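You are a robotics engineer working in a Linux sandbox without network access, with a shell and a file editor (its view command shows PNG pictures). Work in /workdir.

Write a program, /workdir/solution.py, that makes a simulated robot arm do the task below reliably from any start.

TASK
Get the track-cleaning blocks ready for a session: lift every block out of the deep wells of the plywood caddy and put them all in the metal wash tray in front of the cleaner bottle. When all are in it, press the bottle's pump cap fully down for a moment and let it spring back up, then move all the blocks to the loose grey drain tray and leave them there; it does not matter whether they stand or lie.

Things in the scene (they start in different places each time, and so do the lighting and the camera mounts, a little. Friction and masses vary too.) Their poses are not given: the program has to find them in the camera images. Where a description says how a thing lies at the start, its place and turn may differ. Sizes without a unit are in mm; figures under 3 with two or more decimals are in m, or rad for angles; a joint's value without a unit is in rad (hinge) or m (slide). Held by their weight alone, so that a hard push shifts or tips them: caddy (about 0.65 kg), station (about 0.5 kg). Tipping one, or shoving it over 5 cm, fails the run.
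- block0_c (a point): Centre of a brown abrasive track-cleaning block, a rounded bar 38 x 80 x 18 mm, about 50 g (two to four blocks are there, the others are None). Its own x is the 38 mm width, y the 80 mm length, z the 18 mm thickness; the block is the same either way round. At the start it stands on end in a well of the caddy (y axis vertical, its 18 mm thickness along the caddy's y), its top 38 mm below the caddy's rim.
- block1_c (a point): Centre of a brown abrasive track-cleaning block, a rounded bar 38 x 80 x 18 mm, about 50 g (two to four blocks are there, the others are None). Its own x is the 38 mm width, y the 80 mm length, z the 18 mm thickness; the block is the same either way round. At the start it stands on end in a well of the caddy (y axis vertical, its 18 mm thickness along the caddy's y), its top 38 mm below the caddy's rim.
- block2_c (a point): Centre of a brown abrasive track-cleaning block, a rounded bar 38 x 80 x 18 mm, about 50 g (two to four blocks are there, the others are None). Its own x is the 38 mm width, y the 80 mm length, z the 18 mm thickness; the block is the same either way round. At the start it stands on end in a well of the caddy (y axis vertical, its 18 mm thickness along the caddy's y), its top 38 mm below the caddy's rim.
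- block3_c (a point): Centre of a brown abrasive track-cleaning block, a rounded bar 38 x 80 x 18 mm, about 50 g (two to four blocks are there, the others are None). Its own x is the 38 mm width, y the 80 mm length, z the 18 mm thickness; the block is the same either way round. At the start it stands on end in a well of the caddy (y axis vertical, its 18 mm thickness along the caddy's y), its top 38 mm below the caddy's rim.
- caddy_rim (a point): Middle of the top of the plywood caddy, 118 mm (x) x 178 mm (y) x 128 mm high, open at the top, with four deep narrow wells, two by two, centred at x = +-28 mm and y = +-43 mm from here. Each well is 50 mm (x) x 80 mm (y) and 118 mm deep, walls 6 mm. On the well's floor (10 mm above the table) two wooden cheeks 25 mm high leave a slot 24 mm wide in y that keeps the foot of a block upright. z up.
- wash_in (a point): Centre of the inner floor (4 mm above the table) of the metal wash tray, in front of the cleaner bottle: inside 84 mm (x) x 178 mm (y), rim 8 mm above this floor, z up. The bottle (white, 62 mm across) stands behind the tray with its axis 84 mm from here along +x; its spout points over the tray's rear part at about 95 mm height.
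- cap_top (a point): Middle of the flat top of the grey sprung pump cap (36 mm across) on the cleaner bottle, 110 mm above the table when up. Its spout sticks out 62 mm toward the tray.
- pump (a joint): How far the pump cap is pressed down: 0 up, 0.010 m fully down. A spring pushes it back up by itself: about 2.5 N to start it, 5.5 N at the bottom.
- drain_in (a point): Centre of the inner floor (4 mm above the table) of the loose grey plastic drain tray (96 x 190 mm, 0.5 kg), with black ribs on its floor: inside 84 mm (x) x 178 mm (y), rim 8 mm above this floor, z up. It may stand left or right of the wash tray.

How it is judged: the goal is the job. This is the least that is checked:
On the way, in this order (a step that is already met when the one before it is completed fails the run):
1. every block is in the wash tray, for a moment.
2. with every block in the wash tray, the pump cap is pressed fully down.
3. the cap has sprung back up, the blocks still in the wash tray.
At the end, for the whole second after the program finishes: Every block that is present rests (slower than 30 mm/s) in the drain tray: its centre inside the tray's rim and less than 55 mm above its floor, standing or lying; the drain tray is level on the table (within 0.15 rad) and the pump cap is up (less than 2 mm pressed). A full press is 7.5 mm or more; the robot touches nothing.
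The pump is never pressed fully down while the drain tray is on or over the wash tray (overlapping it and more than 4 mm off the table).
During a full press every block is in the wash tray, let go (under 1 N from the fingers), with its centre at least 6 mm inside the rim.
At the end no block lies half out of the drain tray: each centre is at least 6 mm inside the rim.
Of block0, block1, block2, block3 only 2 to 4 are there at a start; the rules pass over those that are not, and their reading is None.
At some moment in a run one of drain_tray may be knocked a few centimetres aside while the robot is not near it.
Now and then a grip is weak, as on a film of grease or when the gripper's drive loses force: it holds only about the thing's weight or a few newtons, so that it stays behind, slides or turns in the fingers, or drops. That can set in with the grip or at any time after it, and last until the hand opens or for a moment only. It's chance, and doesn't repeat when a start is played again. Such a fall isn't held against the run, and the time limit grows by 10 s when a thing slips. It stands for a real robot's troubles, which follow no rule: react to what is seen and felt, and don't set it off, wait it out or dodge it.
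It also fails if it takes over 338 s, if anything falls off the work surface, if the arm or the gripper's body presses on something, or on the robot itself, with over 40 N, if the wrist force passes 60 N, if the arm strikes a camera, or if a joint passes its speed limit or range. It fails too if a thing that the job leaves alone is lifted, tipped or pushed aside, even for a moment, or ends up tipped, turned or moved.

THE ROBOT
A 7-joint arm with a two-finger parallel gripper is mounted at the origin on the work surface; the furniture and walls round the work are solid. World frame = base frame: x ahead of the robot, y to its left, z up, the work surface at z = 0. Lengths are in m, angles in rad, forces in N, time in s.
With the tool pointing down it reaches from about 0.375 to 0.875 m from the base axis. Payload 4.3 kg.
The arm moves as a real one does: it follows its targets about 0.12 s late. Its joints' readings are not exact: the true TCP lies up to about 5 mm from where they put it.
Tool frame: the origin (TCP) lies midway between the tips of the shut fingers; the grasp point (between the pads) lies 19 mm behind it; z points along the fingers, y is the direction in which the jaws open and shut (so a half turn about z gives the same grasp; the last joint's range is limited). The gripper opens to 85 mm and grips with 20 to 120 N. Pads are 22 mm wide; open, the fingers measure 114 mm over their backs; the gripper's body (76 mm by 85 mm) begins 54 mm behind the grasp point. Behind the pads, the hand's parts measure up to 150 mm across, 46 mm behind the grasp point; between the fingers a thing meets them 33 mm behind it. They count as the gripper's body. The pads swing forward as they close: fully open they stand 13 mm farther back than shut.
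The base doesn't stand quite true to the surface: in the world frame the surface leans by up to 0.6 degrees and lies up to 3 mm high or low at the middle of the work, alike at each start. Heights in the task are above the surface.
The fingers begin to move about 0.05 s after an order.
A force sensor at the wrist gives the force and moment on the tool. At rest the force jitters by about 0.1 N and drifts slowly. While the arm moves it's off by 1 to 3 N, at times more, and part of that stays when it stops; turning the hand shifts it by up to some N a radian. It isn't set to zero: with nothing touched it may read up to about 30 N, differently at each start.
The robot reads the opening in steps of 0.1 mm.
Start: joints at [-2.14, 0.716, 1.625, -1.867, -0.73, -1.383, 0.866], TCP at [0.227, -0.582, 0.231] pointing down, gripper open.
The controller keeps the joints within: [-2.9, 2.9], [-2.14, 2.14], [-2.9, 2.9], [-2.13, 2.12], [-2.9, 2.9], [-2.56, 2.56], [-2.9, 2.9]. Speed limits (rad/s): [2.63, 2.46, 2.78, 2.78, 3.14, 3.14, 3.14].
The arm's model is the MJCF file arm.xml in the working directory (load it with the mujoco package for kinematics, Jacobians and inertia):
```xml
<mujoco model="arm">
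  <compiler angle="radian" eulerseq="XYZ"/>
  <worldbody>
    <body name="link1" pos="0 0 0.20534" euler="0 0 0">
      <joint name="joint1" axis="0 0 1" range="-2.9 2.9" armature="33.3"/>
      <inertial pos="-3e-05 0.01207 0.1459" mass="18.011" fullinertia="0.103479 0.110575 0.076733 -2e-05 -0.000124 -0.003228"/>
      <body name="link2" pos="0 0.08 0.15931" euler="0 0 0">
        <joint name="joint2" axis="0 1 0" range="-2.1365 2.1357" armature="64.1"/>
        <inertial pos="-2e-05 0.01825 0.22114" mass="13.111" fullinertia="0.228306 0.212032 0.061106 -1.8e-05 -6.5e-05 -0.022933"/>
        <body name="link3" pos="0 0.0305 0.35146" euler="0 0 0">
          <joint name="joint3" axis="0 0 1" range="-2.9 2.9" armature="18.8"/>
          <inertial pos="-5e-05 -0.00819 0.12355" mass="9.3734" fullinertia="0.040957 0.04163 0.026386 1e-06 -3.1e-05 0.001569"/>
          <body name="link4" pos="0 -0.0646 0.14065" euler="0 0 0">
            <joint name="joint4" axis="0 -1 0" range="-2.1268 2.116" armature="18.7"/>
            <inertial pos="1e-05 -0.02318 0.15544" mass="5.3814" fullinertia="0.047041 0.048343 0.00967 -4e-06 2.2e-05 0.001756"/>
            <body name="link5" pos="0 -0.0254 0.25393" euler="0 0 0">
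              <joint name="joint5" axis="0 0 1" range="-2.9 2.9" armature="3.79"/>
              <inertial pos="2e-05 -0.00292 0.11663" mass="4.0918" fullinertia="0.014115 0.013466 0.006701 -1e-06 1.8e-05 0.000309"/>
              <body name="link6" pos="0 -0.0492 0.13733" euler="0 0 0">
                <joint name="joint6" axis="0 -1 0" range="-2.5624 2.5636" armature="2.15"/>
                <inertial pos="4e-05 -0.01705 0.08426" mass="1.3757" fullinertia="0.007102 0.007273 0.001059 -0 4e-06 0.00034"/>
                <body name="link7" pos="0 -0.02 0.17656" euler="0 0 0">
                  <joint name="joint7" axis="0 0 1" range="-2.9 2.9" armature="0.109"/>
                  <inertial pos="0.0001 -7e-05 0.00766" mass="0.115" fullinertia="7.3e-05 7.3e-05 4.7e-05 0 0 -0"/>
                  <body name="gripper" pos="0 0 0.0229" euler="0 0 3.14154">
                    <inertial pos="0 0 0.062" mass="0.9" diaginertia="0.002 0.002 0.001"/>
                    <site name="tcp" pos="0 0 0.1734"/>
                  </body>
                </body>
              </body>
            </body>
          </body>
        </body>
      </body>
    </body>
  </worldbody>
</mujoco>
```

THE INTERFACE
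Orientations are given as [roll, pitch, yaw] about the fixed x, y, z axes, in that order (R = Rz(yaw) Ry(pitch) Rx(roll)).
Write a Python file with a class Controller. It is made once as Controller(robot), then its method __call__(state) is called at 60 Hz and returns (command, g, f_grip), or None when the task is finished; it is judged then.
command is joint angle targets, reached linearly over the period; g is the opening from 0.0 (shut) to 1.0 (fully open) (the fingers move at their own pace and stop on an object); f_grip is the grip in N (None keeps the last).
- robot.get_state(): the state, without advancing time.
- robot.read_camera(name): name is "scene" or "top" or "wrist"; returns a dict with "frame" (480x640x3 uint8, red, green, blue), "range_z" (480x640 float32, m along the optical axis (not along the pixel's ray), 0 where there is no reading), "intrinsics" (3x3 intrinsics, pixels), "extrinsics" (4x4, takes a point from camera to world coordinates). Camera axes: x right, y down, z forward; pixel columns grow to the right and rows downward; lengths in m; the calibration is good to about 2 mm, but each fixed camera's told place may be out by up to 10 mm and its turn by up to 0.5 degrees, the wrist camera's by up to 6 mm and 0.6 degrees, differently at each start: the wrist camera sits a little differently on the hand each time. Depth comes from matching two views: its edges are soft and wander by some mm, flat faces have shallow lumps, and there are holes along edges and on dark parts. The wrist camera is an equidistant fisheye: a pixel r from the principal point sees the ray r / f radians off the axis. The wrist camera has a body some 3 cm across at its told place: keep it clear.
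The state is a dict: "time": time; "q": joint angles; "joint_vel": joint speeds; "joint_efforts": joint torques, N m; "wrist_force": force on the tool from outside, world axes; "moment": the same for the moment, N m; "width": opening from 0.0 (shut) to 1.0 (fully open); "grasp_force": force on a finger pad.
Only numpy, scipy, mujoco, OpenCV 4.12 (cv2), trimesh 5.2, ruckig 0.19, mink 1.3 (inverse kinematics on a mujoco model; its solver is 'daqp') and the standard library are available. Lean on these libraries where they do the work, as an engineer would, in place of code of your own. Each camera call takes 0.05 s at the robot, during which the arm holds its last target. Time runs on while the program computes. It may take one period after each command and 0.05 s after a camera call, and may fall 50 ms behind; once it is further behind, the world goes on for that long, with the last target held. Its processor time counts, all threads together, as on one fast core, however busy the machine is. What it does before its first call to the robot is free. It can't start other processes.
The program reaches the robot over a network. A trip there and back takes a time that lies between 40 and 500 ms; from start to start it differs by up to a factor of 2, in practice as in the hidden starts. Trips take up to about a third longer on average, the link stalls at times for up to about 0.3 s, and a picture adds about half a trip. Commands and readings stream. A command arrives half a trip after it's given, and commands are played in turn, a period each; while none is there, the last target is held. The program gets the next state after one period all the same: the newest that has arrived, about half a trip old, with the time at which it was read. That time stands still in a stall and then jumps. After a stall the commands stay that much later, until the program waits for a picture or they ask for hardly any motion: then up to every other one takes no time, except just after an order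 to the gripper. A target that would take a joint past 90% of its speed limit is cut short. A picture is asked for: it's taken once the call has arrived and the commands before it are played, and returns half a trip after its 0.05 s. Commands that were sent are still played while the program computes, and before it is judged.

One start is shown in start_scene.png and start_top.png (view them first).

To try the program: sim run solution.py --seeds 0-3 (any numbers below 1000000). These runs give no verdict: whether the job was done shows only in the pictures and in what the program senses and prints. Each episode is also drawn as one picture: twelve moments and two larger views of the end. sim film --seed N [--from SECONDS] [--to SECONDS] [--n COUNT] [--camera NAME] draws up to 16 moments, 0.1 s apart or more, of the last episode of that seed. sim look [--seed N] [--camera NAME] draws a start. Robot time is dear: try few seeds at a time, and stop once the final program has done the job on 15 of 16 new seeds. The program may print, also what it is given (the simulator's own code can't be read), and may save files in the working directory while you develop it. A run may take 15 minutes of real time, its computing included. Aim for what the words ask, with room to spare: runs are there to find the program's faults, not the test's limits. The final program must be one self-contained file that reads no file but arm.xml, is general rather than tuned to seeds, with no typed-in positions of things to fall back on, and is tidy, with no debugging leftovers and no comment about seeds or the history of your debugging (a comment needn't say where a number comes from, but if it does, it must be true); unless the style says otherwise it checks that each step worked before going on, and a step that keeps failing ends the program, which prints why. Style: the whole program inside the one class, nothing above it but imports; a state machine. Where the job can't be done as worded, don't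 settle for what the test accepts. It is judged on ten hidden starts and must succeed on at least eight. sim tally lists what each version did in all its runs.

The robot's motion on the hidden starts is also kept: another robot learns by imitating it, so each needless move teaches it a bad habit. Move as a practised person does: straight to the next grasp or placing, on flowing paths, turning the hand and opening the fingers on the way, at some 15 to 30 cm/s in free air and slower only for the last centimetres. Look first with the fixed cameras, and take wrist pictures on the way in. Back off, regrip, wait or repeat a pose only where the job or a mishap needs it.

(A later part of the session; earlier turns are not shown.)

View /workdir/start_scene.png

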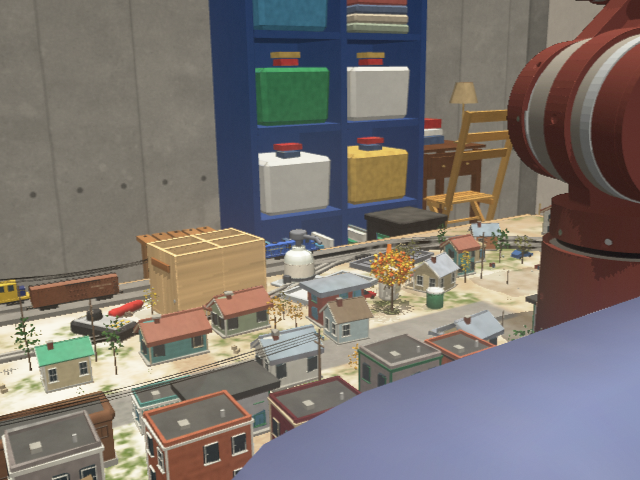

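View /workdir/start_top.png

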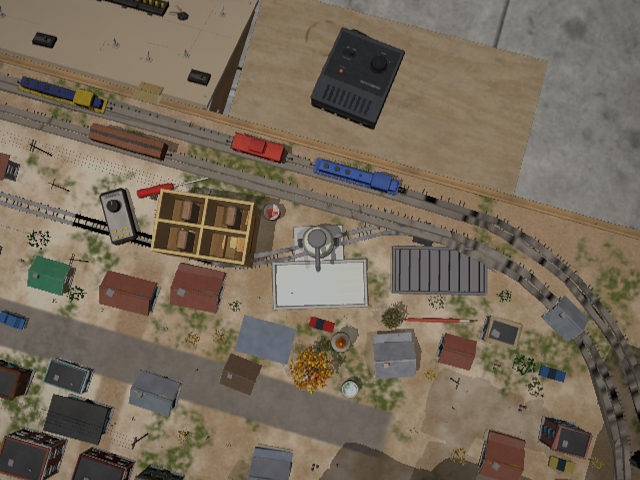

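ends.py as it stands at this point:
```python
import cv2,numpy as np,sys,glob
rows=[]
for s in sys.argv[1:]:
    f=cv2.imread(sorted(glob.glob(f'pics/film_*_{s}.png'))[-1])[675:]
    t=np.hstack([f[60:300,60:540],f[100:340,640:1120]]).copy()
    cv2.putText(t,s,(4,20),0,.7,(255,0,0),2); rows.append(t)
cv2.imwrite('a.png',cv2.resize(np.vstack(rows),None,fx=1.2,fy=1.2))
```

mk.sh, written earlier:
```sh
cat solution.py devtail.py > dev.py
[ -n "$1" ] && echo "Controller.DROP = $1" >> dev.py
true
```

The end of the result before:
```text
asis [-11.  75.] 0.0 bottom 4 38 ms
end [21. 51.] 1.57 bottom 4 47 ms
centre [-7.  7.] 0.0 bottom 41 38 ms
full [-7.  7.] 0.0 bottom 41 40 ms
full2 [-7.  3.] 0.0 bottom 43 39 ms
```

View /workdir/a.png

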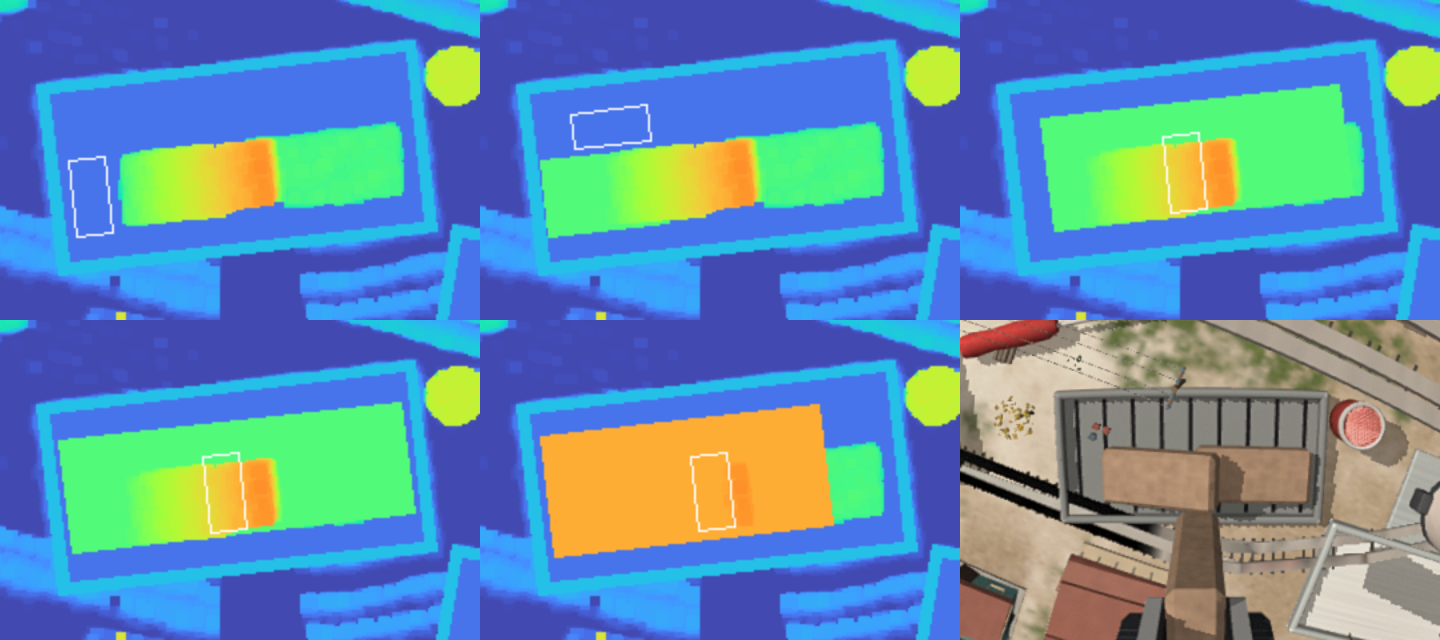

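```bash
cd /workdir && sim run solution.py --seeds 200-203; sim tally | tail -1
```

```text
seed 200: ran (68.29 s, 0.14 s of it while the program computed)
  peaks (forces smoothed over 0.04 s; joint_speed as a share of its limit): {'wrist_N': 17.14, 'joint_speed': 0.48}
  printed:
    32.1 s: all 4 blocks are in the wash tray
    45.6 s: the block slipped from the fingers
    66.8 s: all 4 blocks are in the drain tray
seed 201: ran (51.62 s, 0.12 s of it while the program computed)
  peaks (forces smoothed over 0.04 s; joint_speed as a share of its limit): {'wrist_N': 10.69, 'joint_speed': 0.52}
  printed:
    25.0 s: all 3 blocks are in the wash tray
    50.0 s: all 3 blocks are in the drain tray
seed 202: ran (64.79 s, 0.12 s of it while the program computed)
  peaks (forces smoothed over 0.04 s; joint_speed as a share of its limit): {'wrist_N': 18.24, 'joint_speed': 0.37}
  printed:
    31.7 s: all 4 blocks are in the wash tray
    63.2 s: all 4 blocks are in the drain tray
seed 203: ran (52.83 s, 0.13 s of it while the program computed)
  peaks (forces smoothed over 0.04 s; joint_speed as a share of its limit): {'wrist_N': 11.34, 'joint_speed': 0.38}
  printed:
    24.8 s: all 3 blocks are in the wash tray
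    51.1 s: all 3 blocks are in the drain tray
seed 200 drawn, picture: /workdir/pics/film_55_200.png
seed 201 drawn, picture: /workdir/pics/film_55_201.png
seed 202 drawn, picture: /workdir/pics/film_55_202.png
seed 203 drawn, picture: /workdir/pics/film_55_203.png
4 run
version 18, solution.py as it stands: 4 runs, on seeds 200-203; peak wrist force 18 N, highest fall 0 mm, largest shift of a thing to be left alone 5 mm
```

```bash
cd /workdir && sim run solution.py --seeds 204-207; sim tally | tail -1; python ends.py 200 201 202 203; cp a.png b.png; python ends.py 204 205 206 207
```

View /workdir/b.png

View /workdir/a.png

```text
seed 204: ran (37.53 s, 0.06 s of it while the program computed)
  peaks (forces smoothed over 0.04 s; joint_speed as a share of its limit): {'wrist_N': 12.84, 'joint_speed': 0.52}
  printed:
    17.9 s: all 2 blocks are in the wash tray
    36.0 s: all 2 blocks are in the drain tray
seed 205: ran (64.5 s, 0.12 s of it while the program computed)
  peaks (forces smoothed over 0.04 s; joint_speed as a share of its limit): {'wrist_N': 10.49, 'joint_speed': 0.49}
  printed:
    31.6 s: all 4 blocks are in the wash tray
    63.0 s: all 4 blocks are in the drain tray
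seed 206: ran (68.27 s, 0.1 s of it while the program computed)
  peaks (forces smoothed over 0.04 s; joint_speed as a share of its limit): {'wrist_N': 13.71, 'joint_speed': 0.5}
  printed:
    32.6 s: all 4 blocks are in the wash tray
    66.8 s: all 4 blocks are in the drain tray
seed 207: ran (63.01 s, 0.11 s of it while the program computed)
  peaks (forces smoothed over 0.04 s; joint_speed as a share of its limit): {'wrist_N': 13.95, 'joint_speed': 0.38}
  printed:
    30.5 s: all 4 blocks are in the wash tray
    61.5 s: all 4 blocks are in the drain tray
seed 204 drawn, picture: /workdir/pics/film_59_204.png
seed 205 drawn, picture: /workdir/pics/film_59_205.png
seed 206 drawn, picture: /workdir/pics/film_59_206.png
seed 207 drawn, picture: /workdir/pics/film_59_207.png
4 run
version 18, solution.py as it stands: 8 runs, on seeds 200-207; peak wrist force 18 N, highest fall 1 mm, largest shift of a thing to be left alone 53 mm
```

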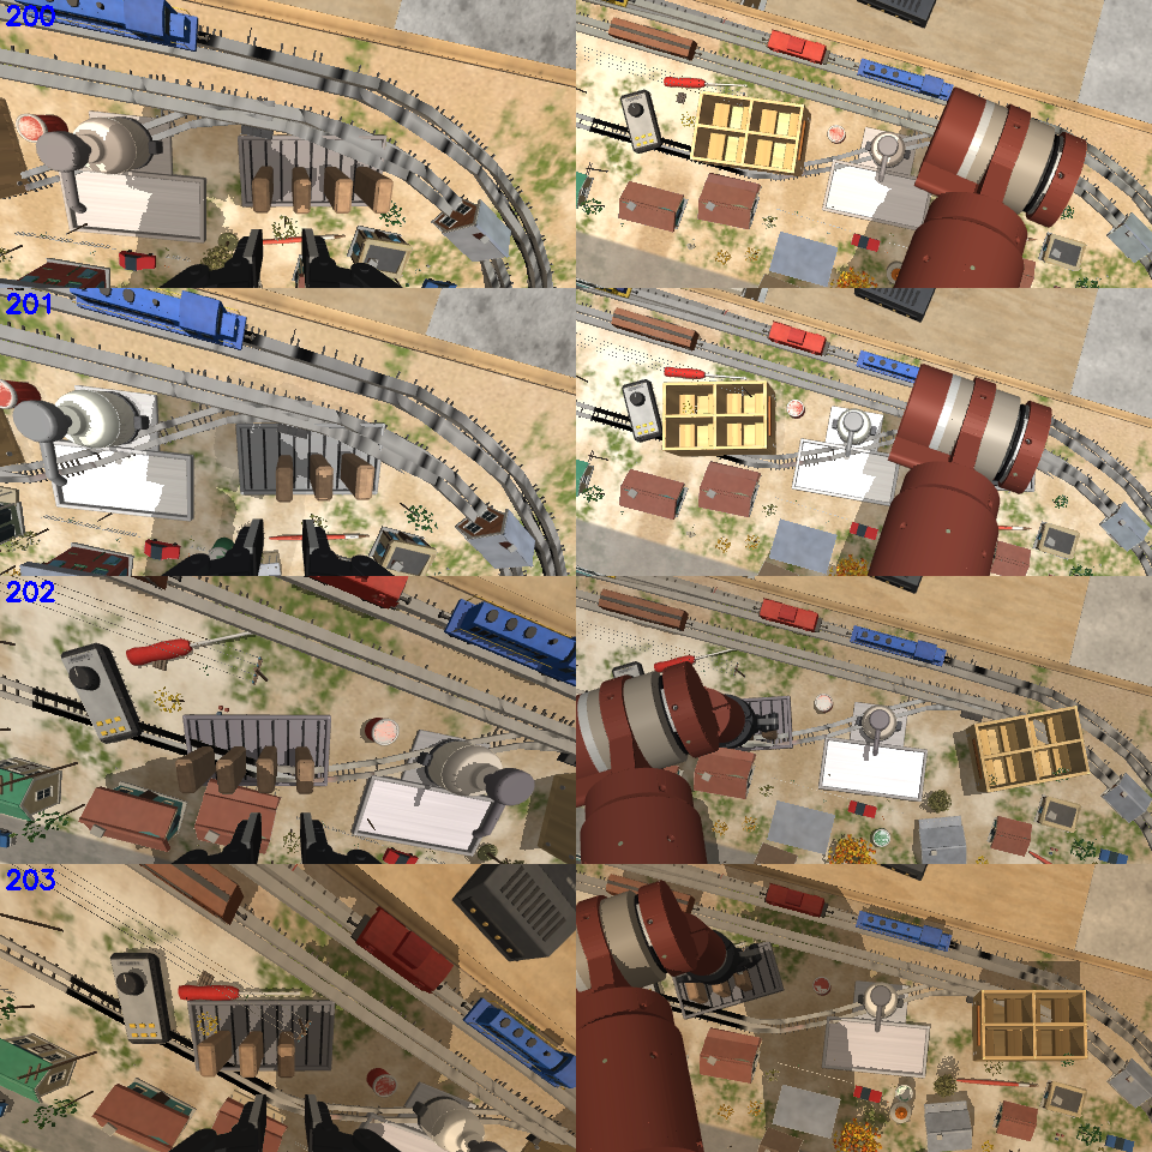

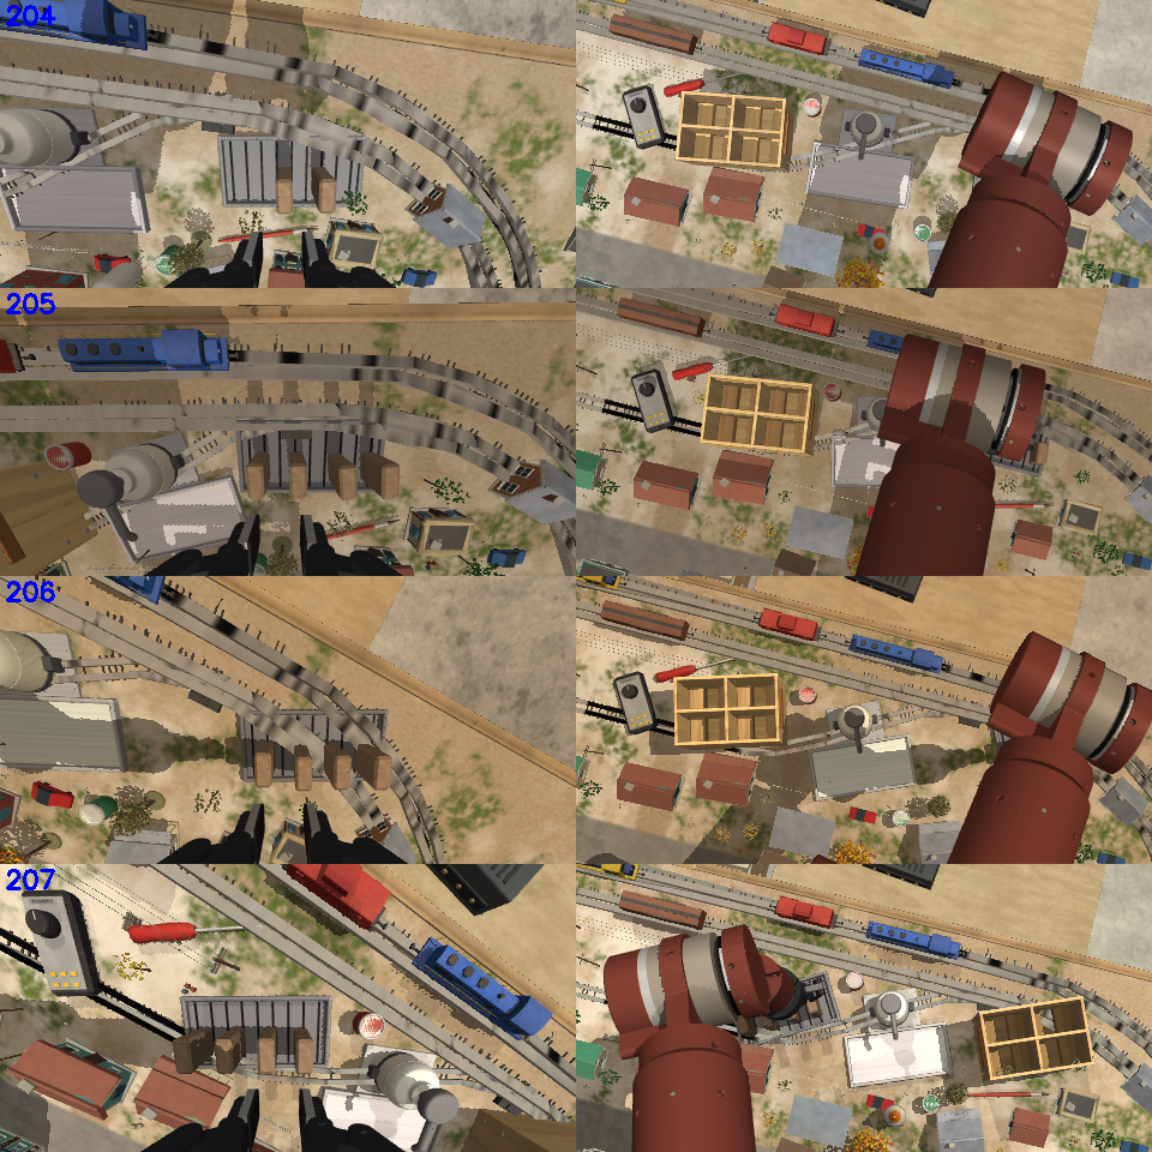

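```bash
cd /workdir && for s in 204 205 206 207; do sim film --seed $s --camera top --n 4; done; python -c "
import cv2,numpy as np,glob
rows=[]
for s in range(204,208):
    f=cv2.imread(sorted(glob.glob(f'pics/part_*_{s}.png'))[-1])
    t=[f[y:y+450,x:x+600] for y in (0,450) for x in (0,600)]
    g=[cv2.cvtColor(a,cv2.COLOR_BGR2GRAY) for a in t]
    rows.append(np.hstack([t[0][130:370,40:560],t[1][130:370,40:560],np.clip(cv2.absdiff(t[0],t[1])*3.,0,255).astype(np.uint8)[130:370,40:560],np.clip(cv2.absdiff(t[0],t[3])*3.,0,255).astype(np.uint8)[130:370,40:560]]))
cv2.imwrite('a.png',np.vstack(rows))"
```

View /workdir/a.png

```text
picture: /workdir/pics/part_6_204.png
picture: /workdir/pics/part_7_205.png
picture: /workdir/pics/part_8_206.png
picture: /workdir/pics/part_9_207.png
```

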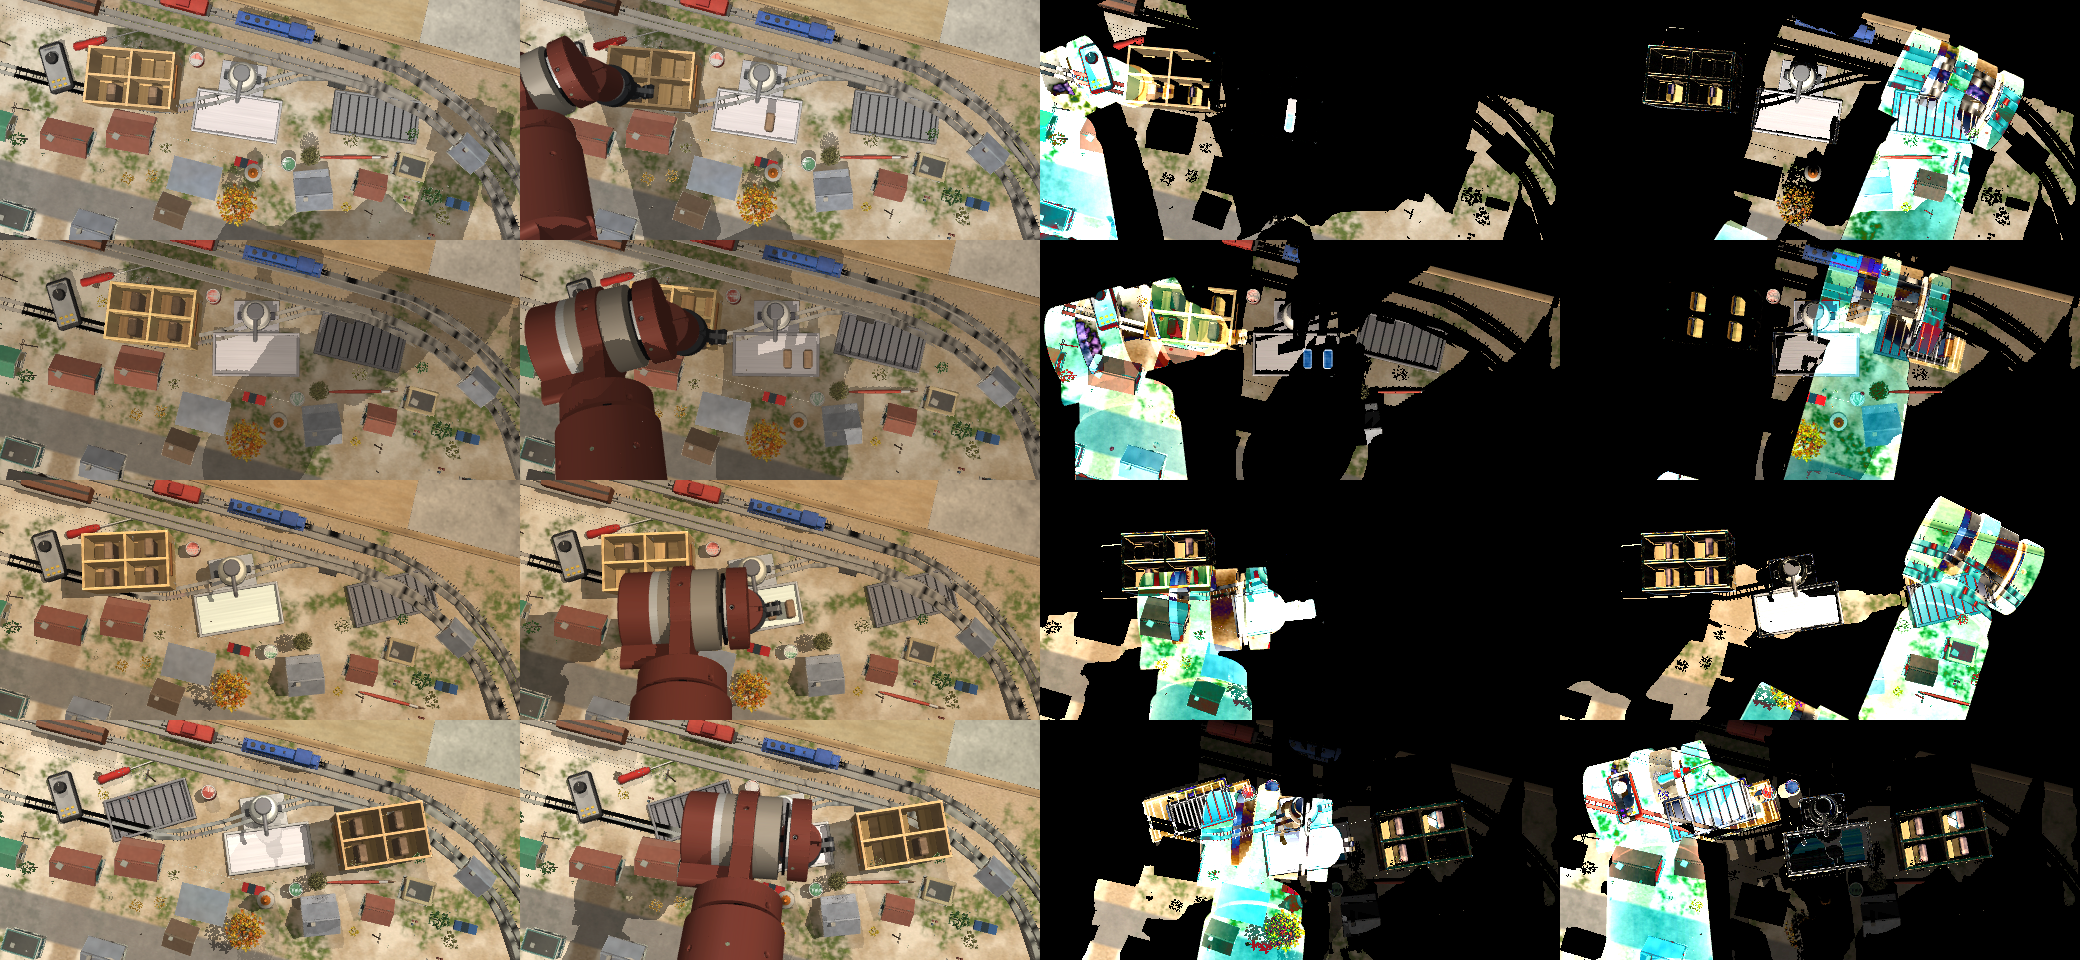

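```bash
cd /workdir && sim run solution.py --seeds 208-211; sim tally | tail -1; python ends.py 208 209 210 211
```

View /workdir/a.png

```text
seed 208: ran (68.68 s, 0.07 s of it while the program computed)
  peaks (forces smoothed over 0.04 s; joint_speed as a share of its limit): {'wrist_N': 12.43, 'joint_speed': 0.5}
  printed:
    33.5 s: all 4 blocks are in the wash tray
    67.2 s: all 4 blocks are in the drain tray
seed 209: ran (65.87 s, 0.15 s of it while the program computed)
  peaks (forces smoothed over 0.04 s; joint_speed as a share of its limit): {'wrist_N': 13.55, 'joint_speed': 0.39}
  printed:
    31.9 s: all 4 blocks are in the wash tray
    64.0 s: all 4 blocks are in the drain tray
seed 210: ran (36.51 s, 0.15 s of it while the program computed)
  peaks (forces smoothed over 0.04 s; joint_speed as a share of its limit): {'wrist_N': 9.43, 'joint_speed': 0.38}
  printed:
    17.2 s: all 2 blocks are in the wash tray
    35.0 s: all 2 blocks are in the drain tray
seed 211: ran (56.33 s, 0.07 s of it while the program computed)
  peaks (forces smoothed over 0.04 s; joint_speed as a share of its limit): {'wrist_N': 17.81, 'joint_speed': 0.51}
  printed:
    21.7 s: the block slipped from the fingers
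    29.4 s: all 3 blocks are in the wash tray
    54.8 s: all 3 blocks are in the drain tray
seed 208 drawn, picture: /workdir/pics/film_63_208.png
seed 209 drawn, picture: /workdir/pics/film_63_209.png
seed 210 drawn, picture: /workdir/pics/film_63_210.png
seed 211 drawn, picture: /workdir/pics/film_63_211.png
4 run
version 18, solution.py as it stands: 12 runs, on seeds 200-211; peak wrist force 18 N, highest fall 1 mm, largest shift of a thing to be left alone 53 mm
```

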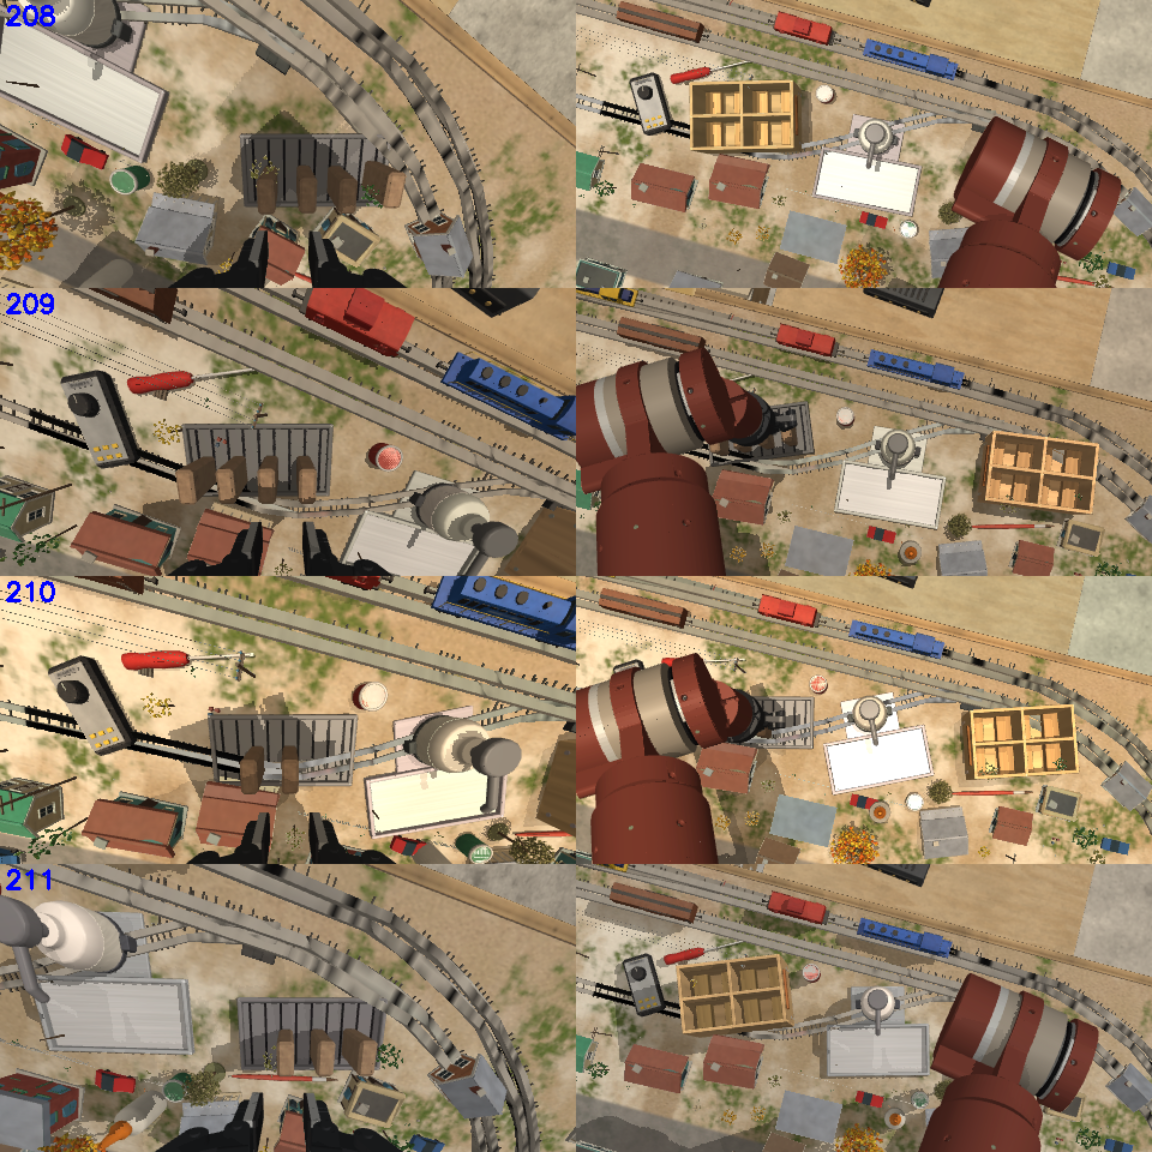

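```bash
cd /workdir && sim run solution.py --seeds 212-215; sim tally | tail -3; python ends.py 212 213 214 215; sim film --seed 207 --camera top --from 0 --to 22 --n 12
```

View /workdir/a.png

```text
seed 212: ran (50.73 s, 0.21 s of it while the program computed)
  peaks (forces smoothed over 0.04 s; joint_speed as a share of its limit): {'wrist_N': 17.3, 'joint_speed': 0.38}
  printed:
    24.7 s: all 3 blocks are in the wash tray
    49.2 s: all 3 blocks are in the drain tray
seed 213: ran (63.67 s, 0.1 s of it while the program computed)
  peaks (forces smoothed over 0.04 s; joint_speed as a share of its limit): {'wrist_N': 19.96, 'joint_speed': 0.38}
  printed:
    30.8 s: all 4 blocks are in the wash tray
    62.2 s: all 4 blocks are in the drain tray
seed 214: ran (51.83 s, 0.18 s of it while the program computed)
  peaks (forces smoothed over 0.04 s; joint_speed as a share of its limit): {'wrist_N': 16.93, 'joint_speed': 0.51}
  printed:
    25.9 s: all 3 blocks are in the wash tray
    50.3 s: all 3 blocks are in the drain tray
seed 215: ran (71.26 s, 0.14 s of it while the program computed)
  peaks (forces smoothed over 0.04 s; joint_speed as a share of its limit): {'wrist_N': 46.57, 'joint_speed': 0.51}
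  printed:
    33.1 s: all 4 blocks are in the wash tray
    45.6 s: the hand met something on the way to a block
    69.7 s: all 4 blocks are in the drain tray
seed 212 drawn, picture: /workdir/pics/film_67_212.png
seed 213 drawn, picture: /workdir/pics/film_67_213.png
seed 214 drawn, picture: /workdir/pics/film_67_214.png
seed 215 drawn, picture: /workdir/pics/film_67_215.png
4 run
version 16, solution.py: 12 runs, on seeds 100-111; peak wrist force 18 N, highest fall 8 mm, largest shift of a thing to be left alone 4 mm
version 17, dev.py: 1 runs, on seeds 110; peak wrist force 18 N, highest fall 7 mm, largest shift of a thing to be left alone 0 mm
version 18, solution.py as it stands: 16 runs, on seeds 200-215; peak wrist force 47 N, highest fall 1 mm, largest shift of a thing to be left alone 53 mm
picture: /workdir/pics/part_10_207.png
```

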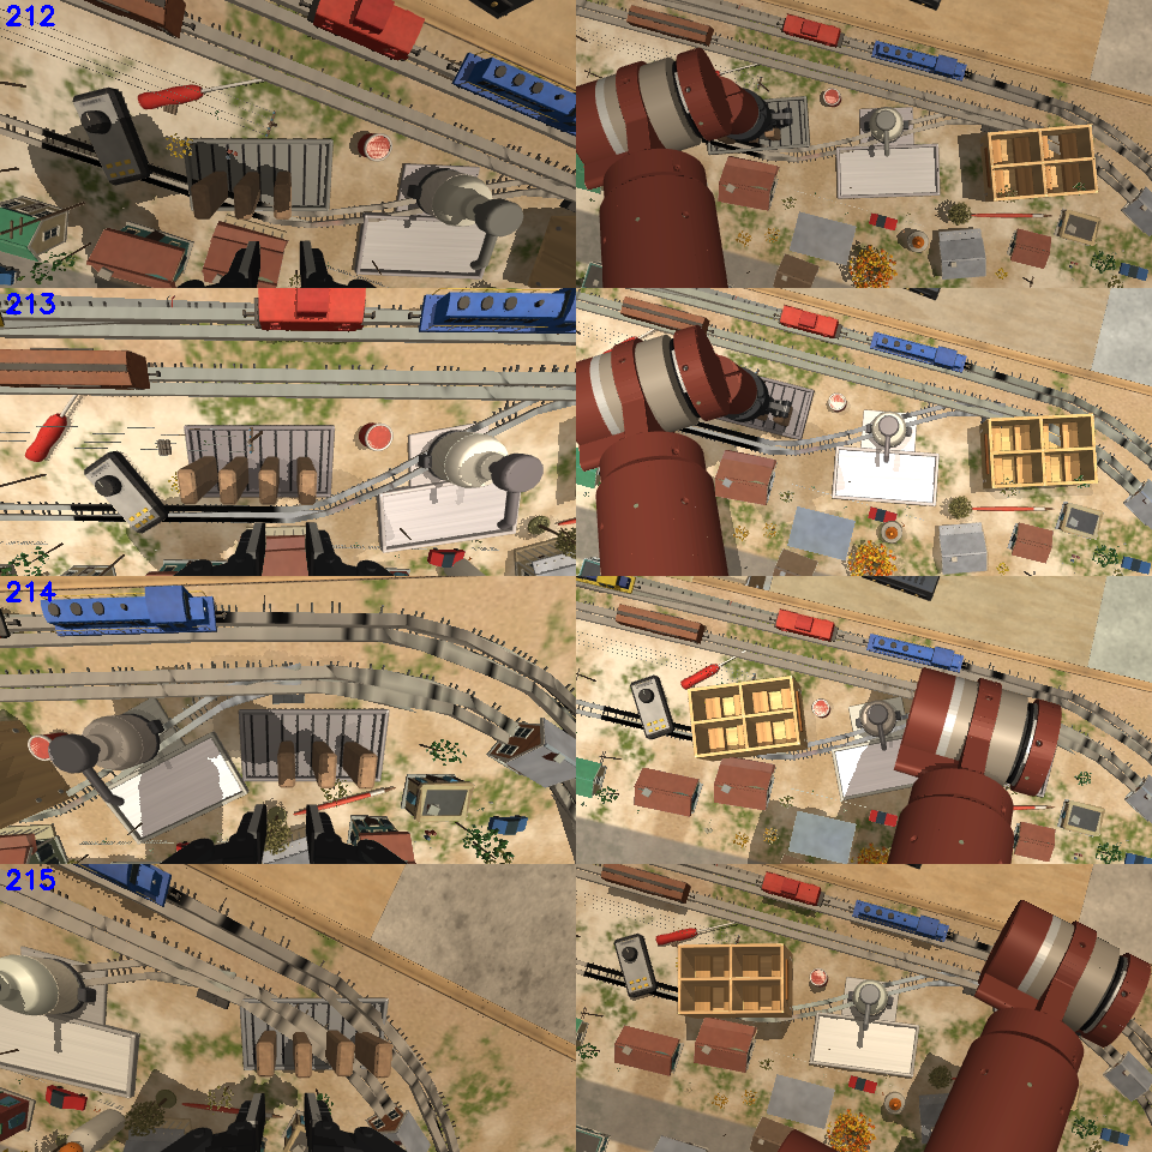

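```bash
cd /workdir && sim film --seed 215 --camera wrist --from 44.9 --to 46.0 --n 9;  sim film --seed 215 --camera wrist --from 36 --to 44.5 --n 16
```

View /workdir/pics/part_11_215.png

View /workdir/pics/part_12_215.png

View /workdir/pics/part_10_207.png

```text
picture: /workdir/pics/part_11_215.png
picture: /workdir/pics/part_12_215.png
```

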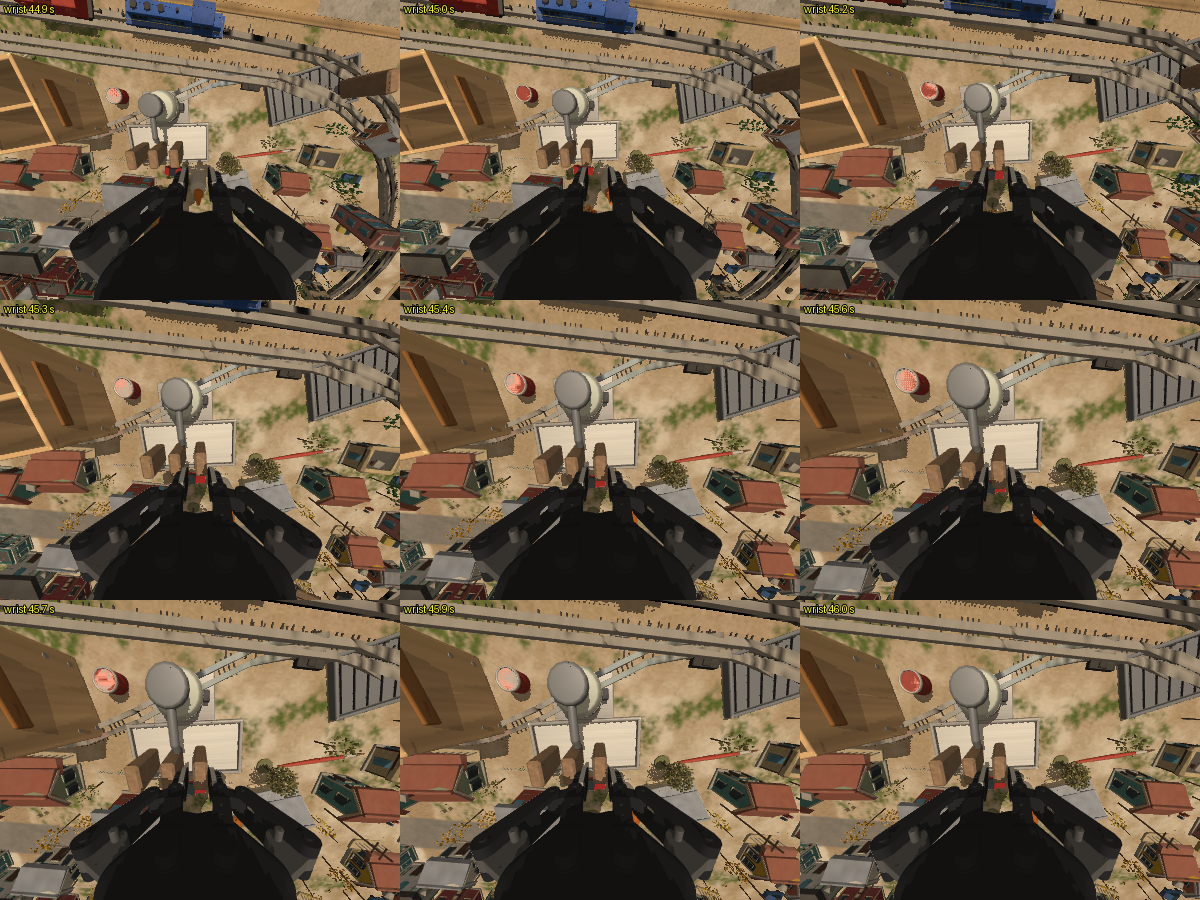

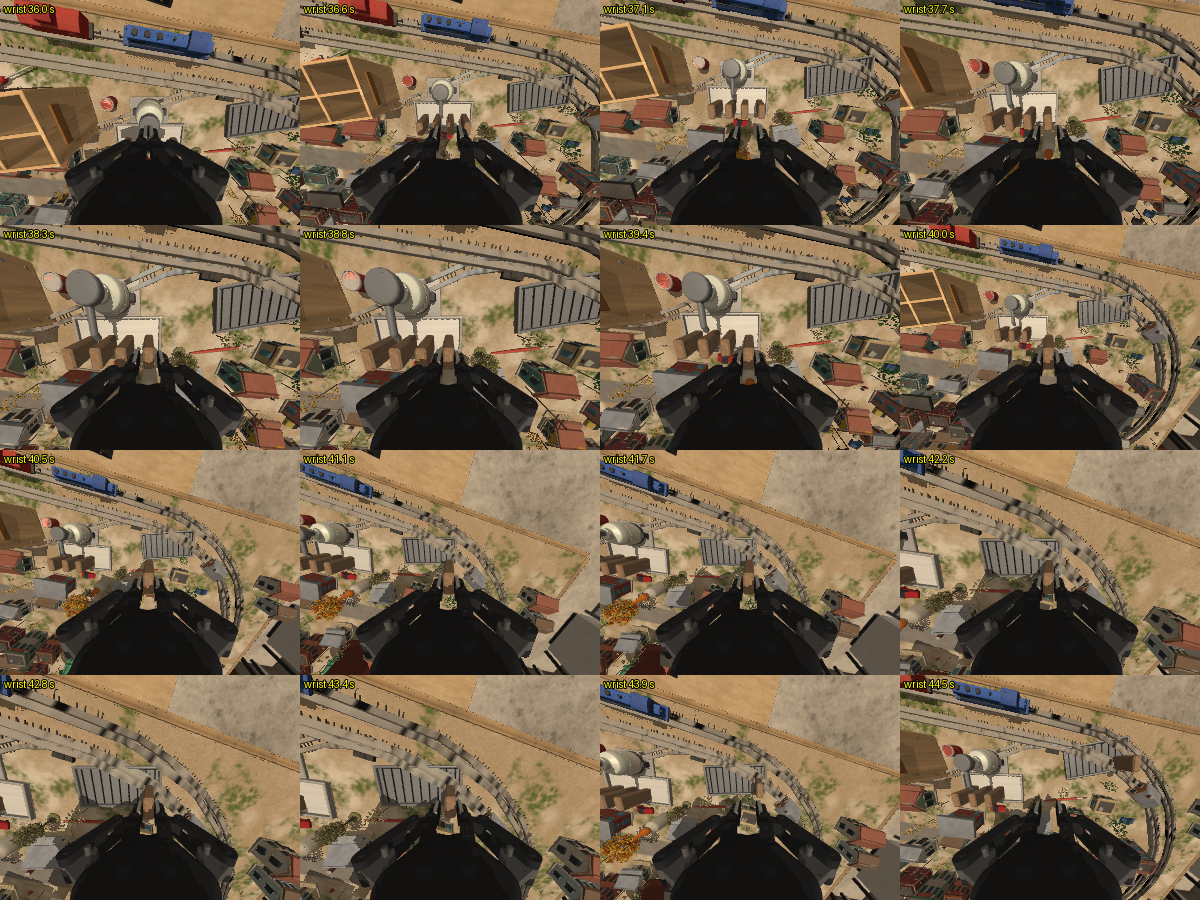

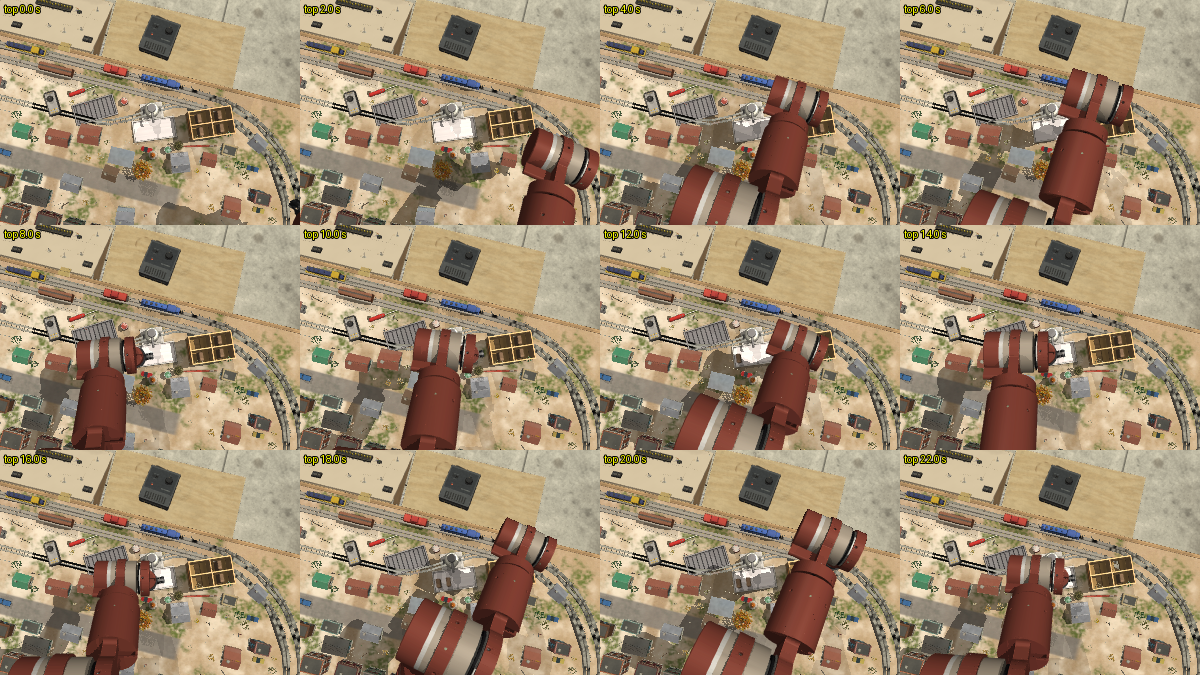

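```bash
cd /workdir && sim film --seed 215 --camera wrist --from 45.5 --to 45.8 --n 4; sim film --seed 215 --camera wrist --from 46.5 --to 49.5 --n 4; python -c "
import cv2,numpy as np
r=[]
for n in (13,14):
    f=cv2.imread(f'pics/part_{n}_215.png')
    r.append(np.hstack([cv2.resize(f[y+180:y+320,x+210:x+360],None,fx=3,fy=3,interpolation=cv2.INTER_CUBIC) for y in (0,450) for x in (0,600)]))
cv2.imwrite('a.png',np.vstack(r))"
```

View /workdir/a.png

```text
picture: /workdir/pics/part_13_215.png
picture: /workdir/pics/part_14_215.png
```

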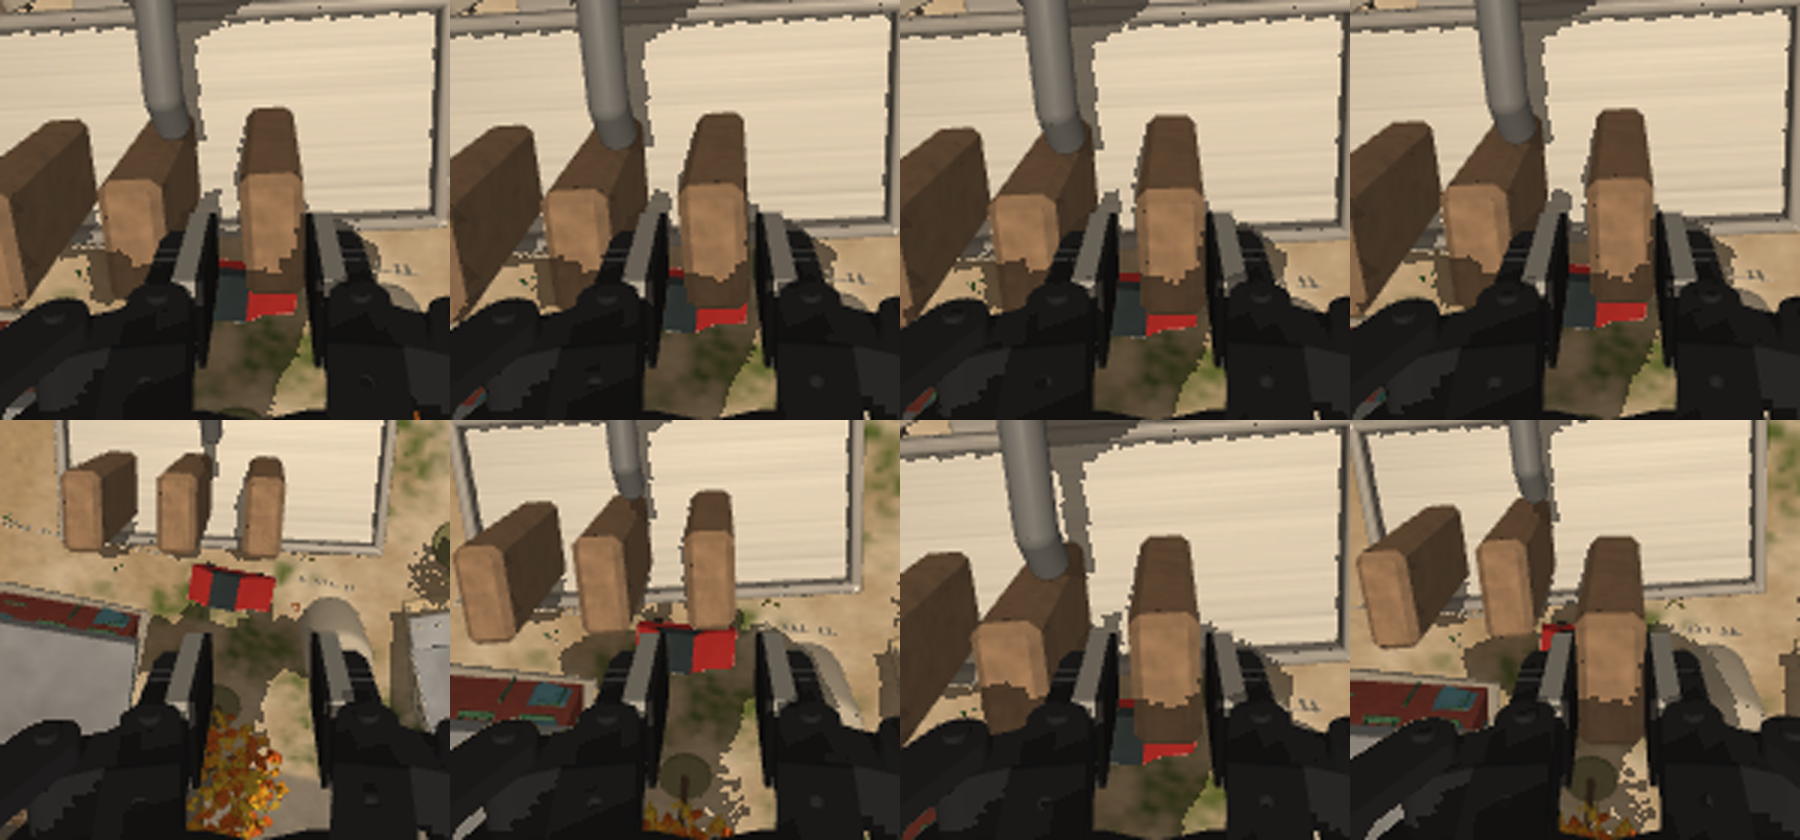

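```bash
cd /workdir && mkdir -p scratch && mv a.png b.png c.png cap.py core.py data dev.py devtail.py ends.py ex1.py ex2.py mk.sh probe.py probe_states.txt rp.py states.txt t.py u.py v.py v16.py scratch/; grep -niE "seed [0-9]|debug|todo|pickle|open\(" solution.py; sim tally | tail -1; ls
```

```text
version 18, solution.py as it stands: 16 runs, on seeds 200-215; peak wrist force 47 N, highest fall 1 mm, largest shift of a thing to be left alone 53 mm
arm.xml
pics
scratch
solution.py
start_scene.png
start_top.png
```

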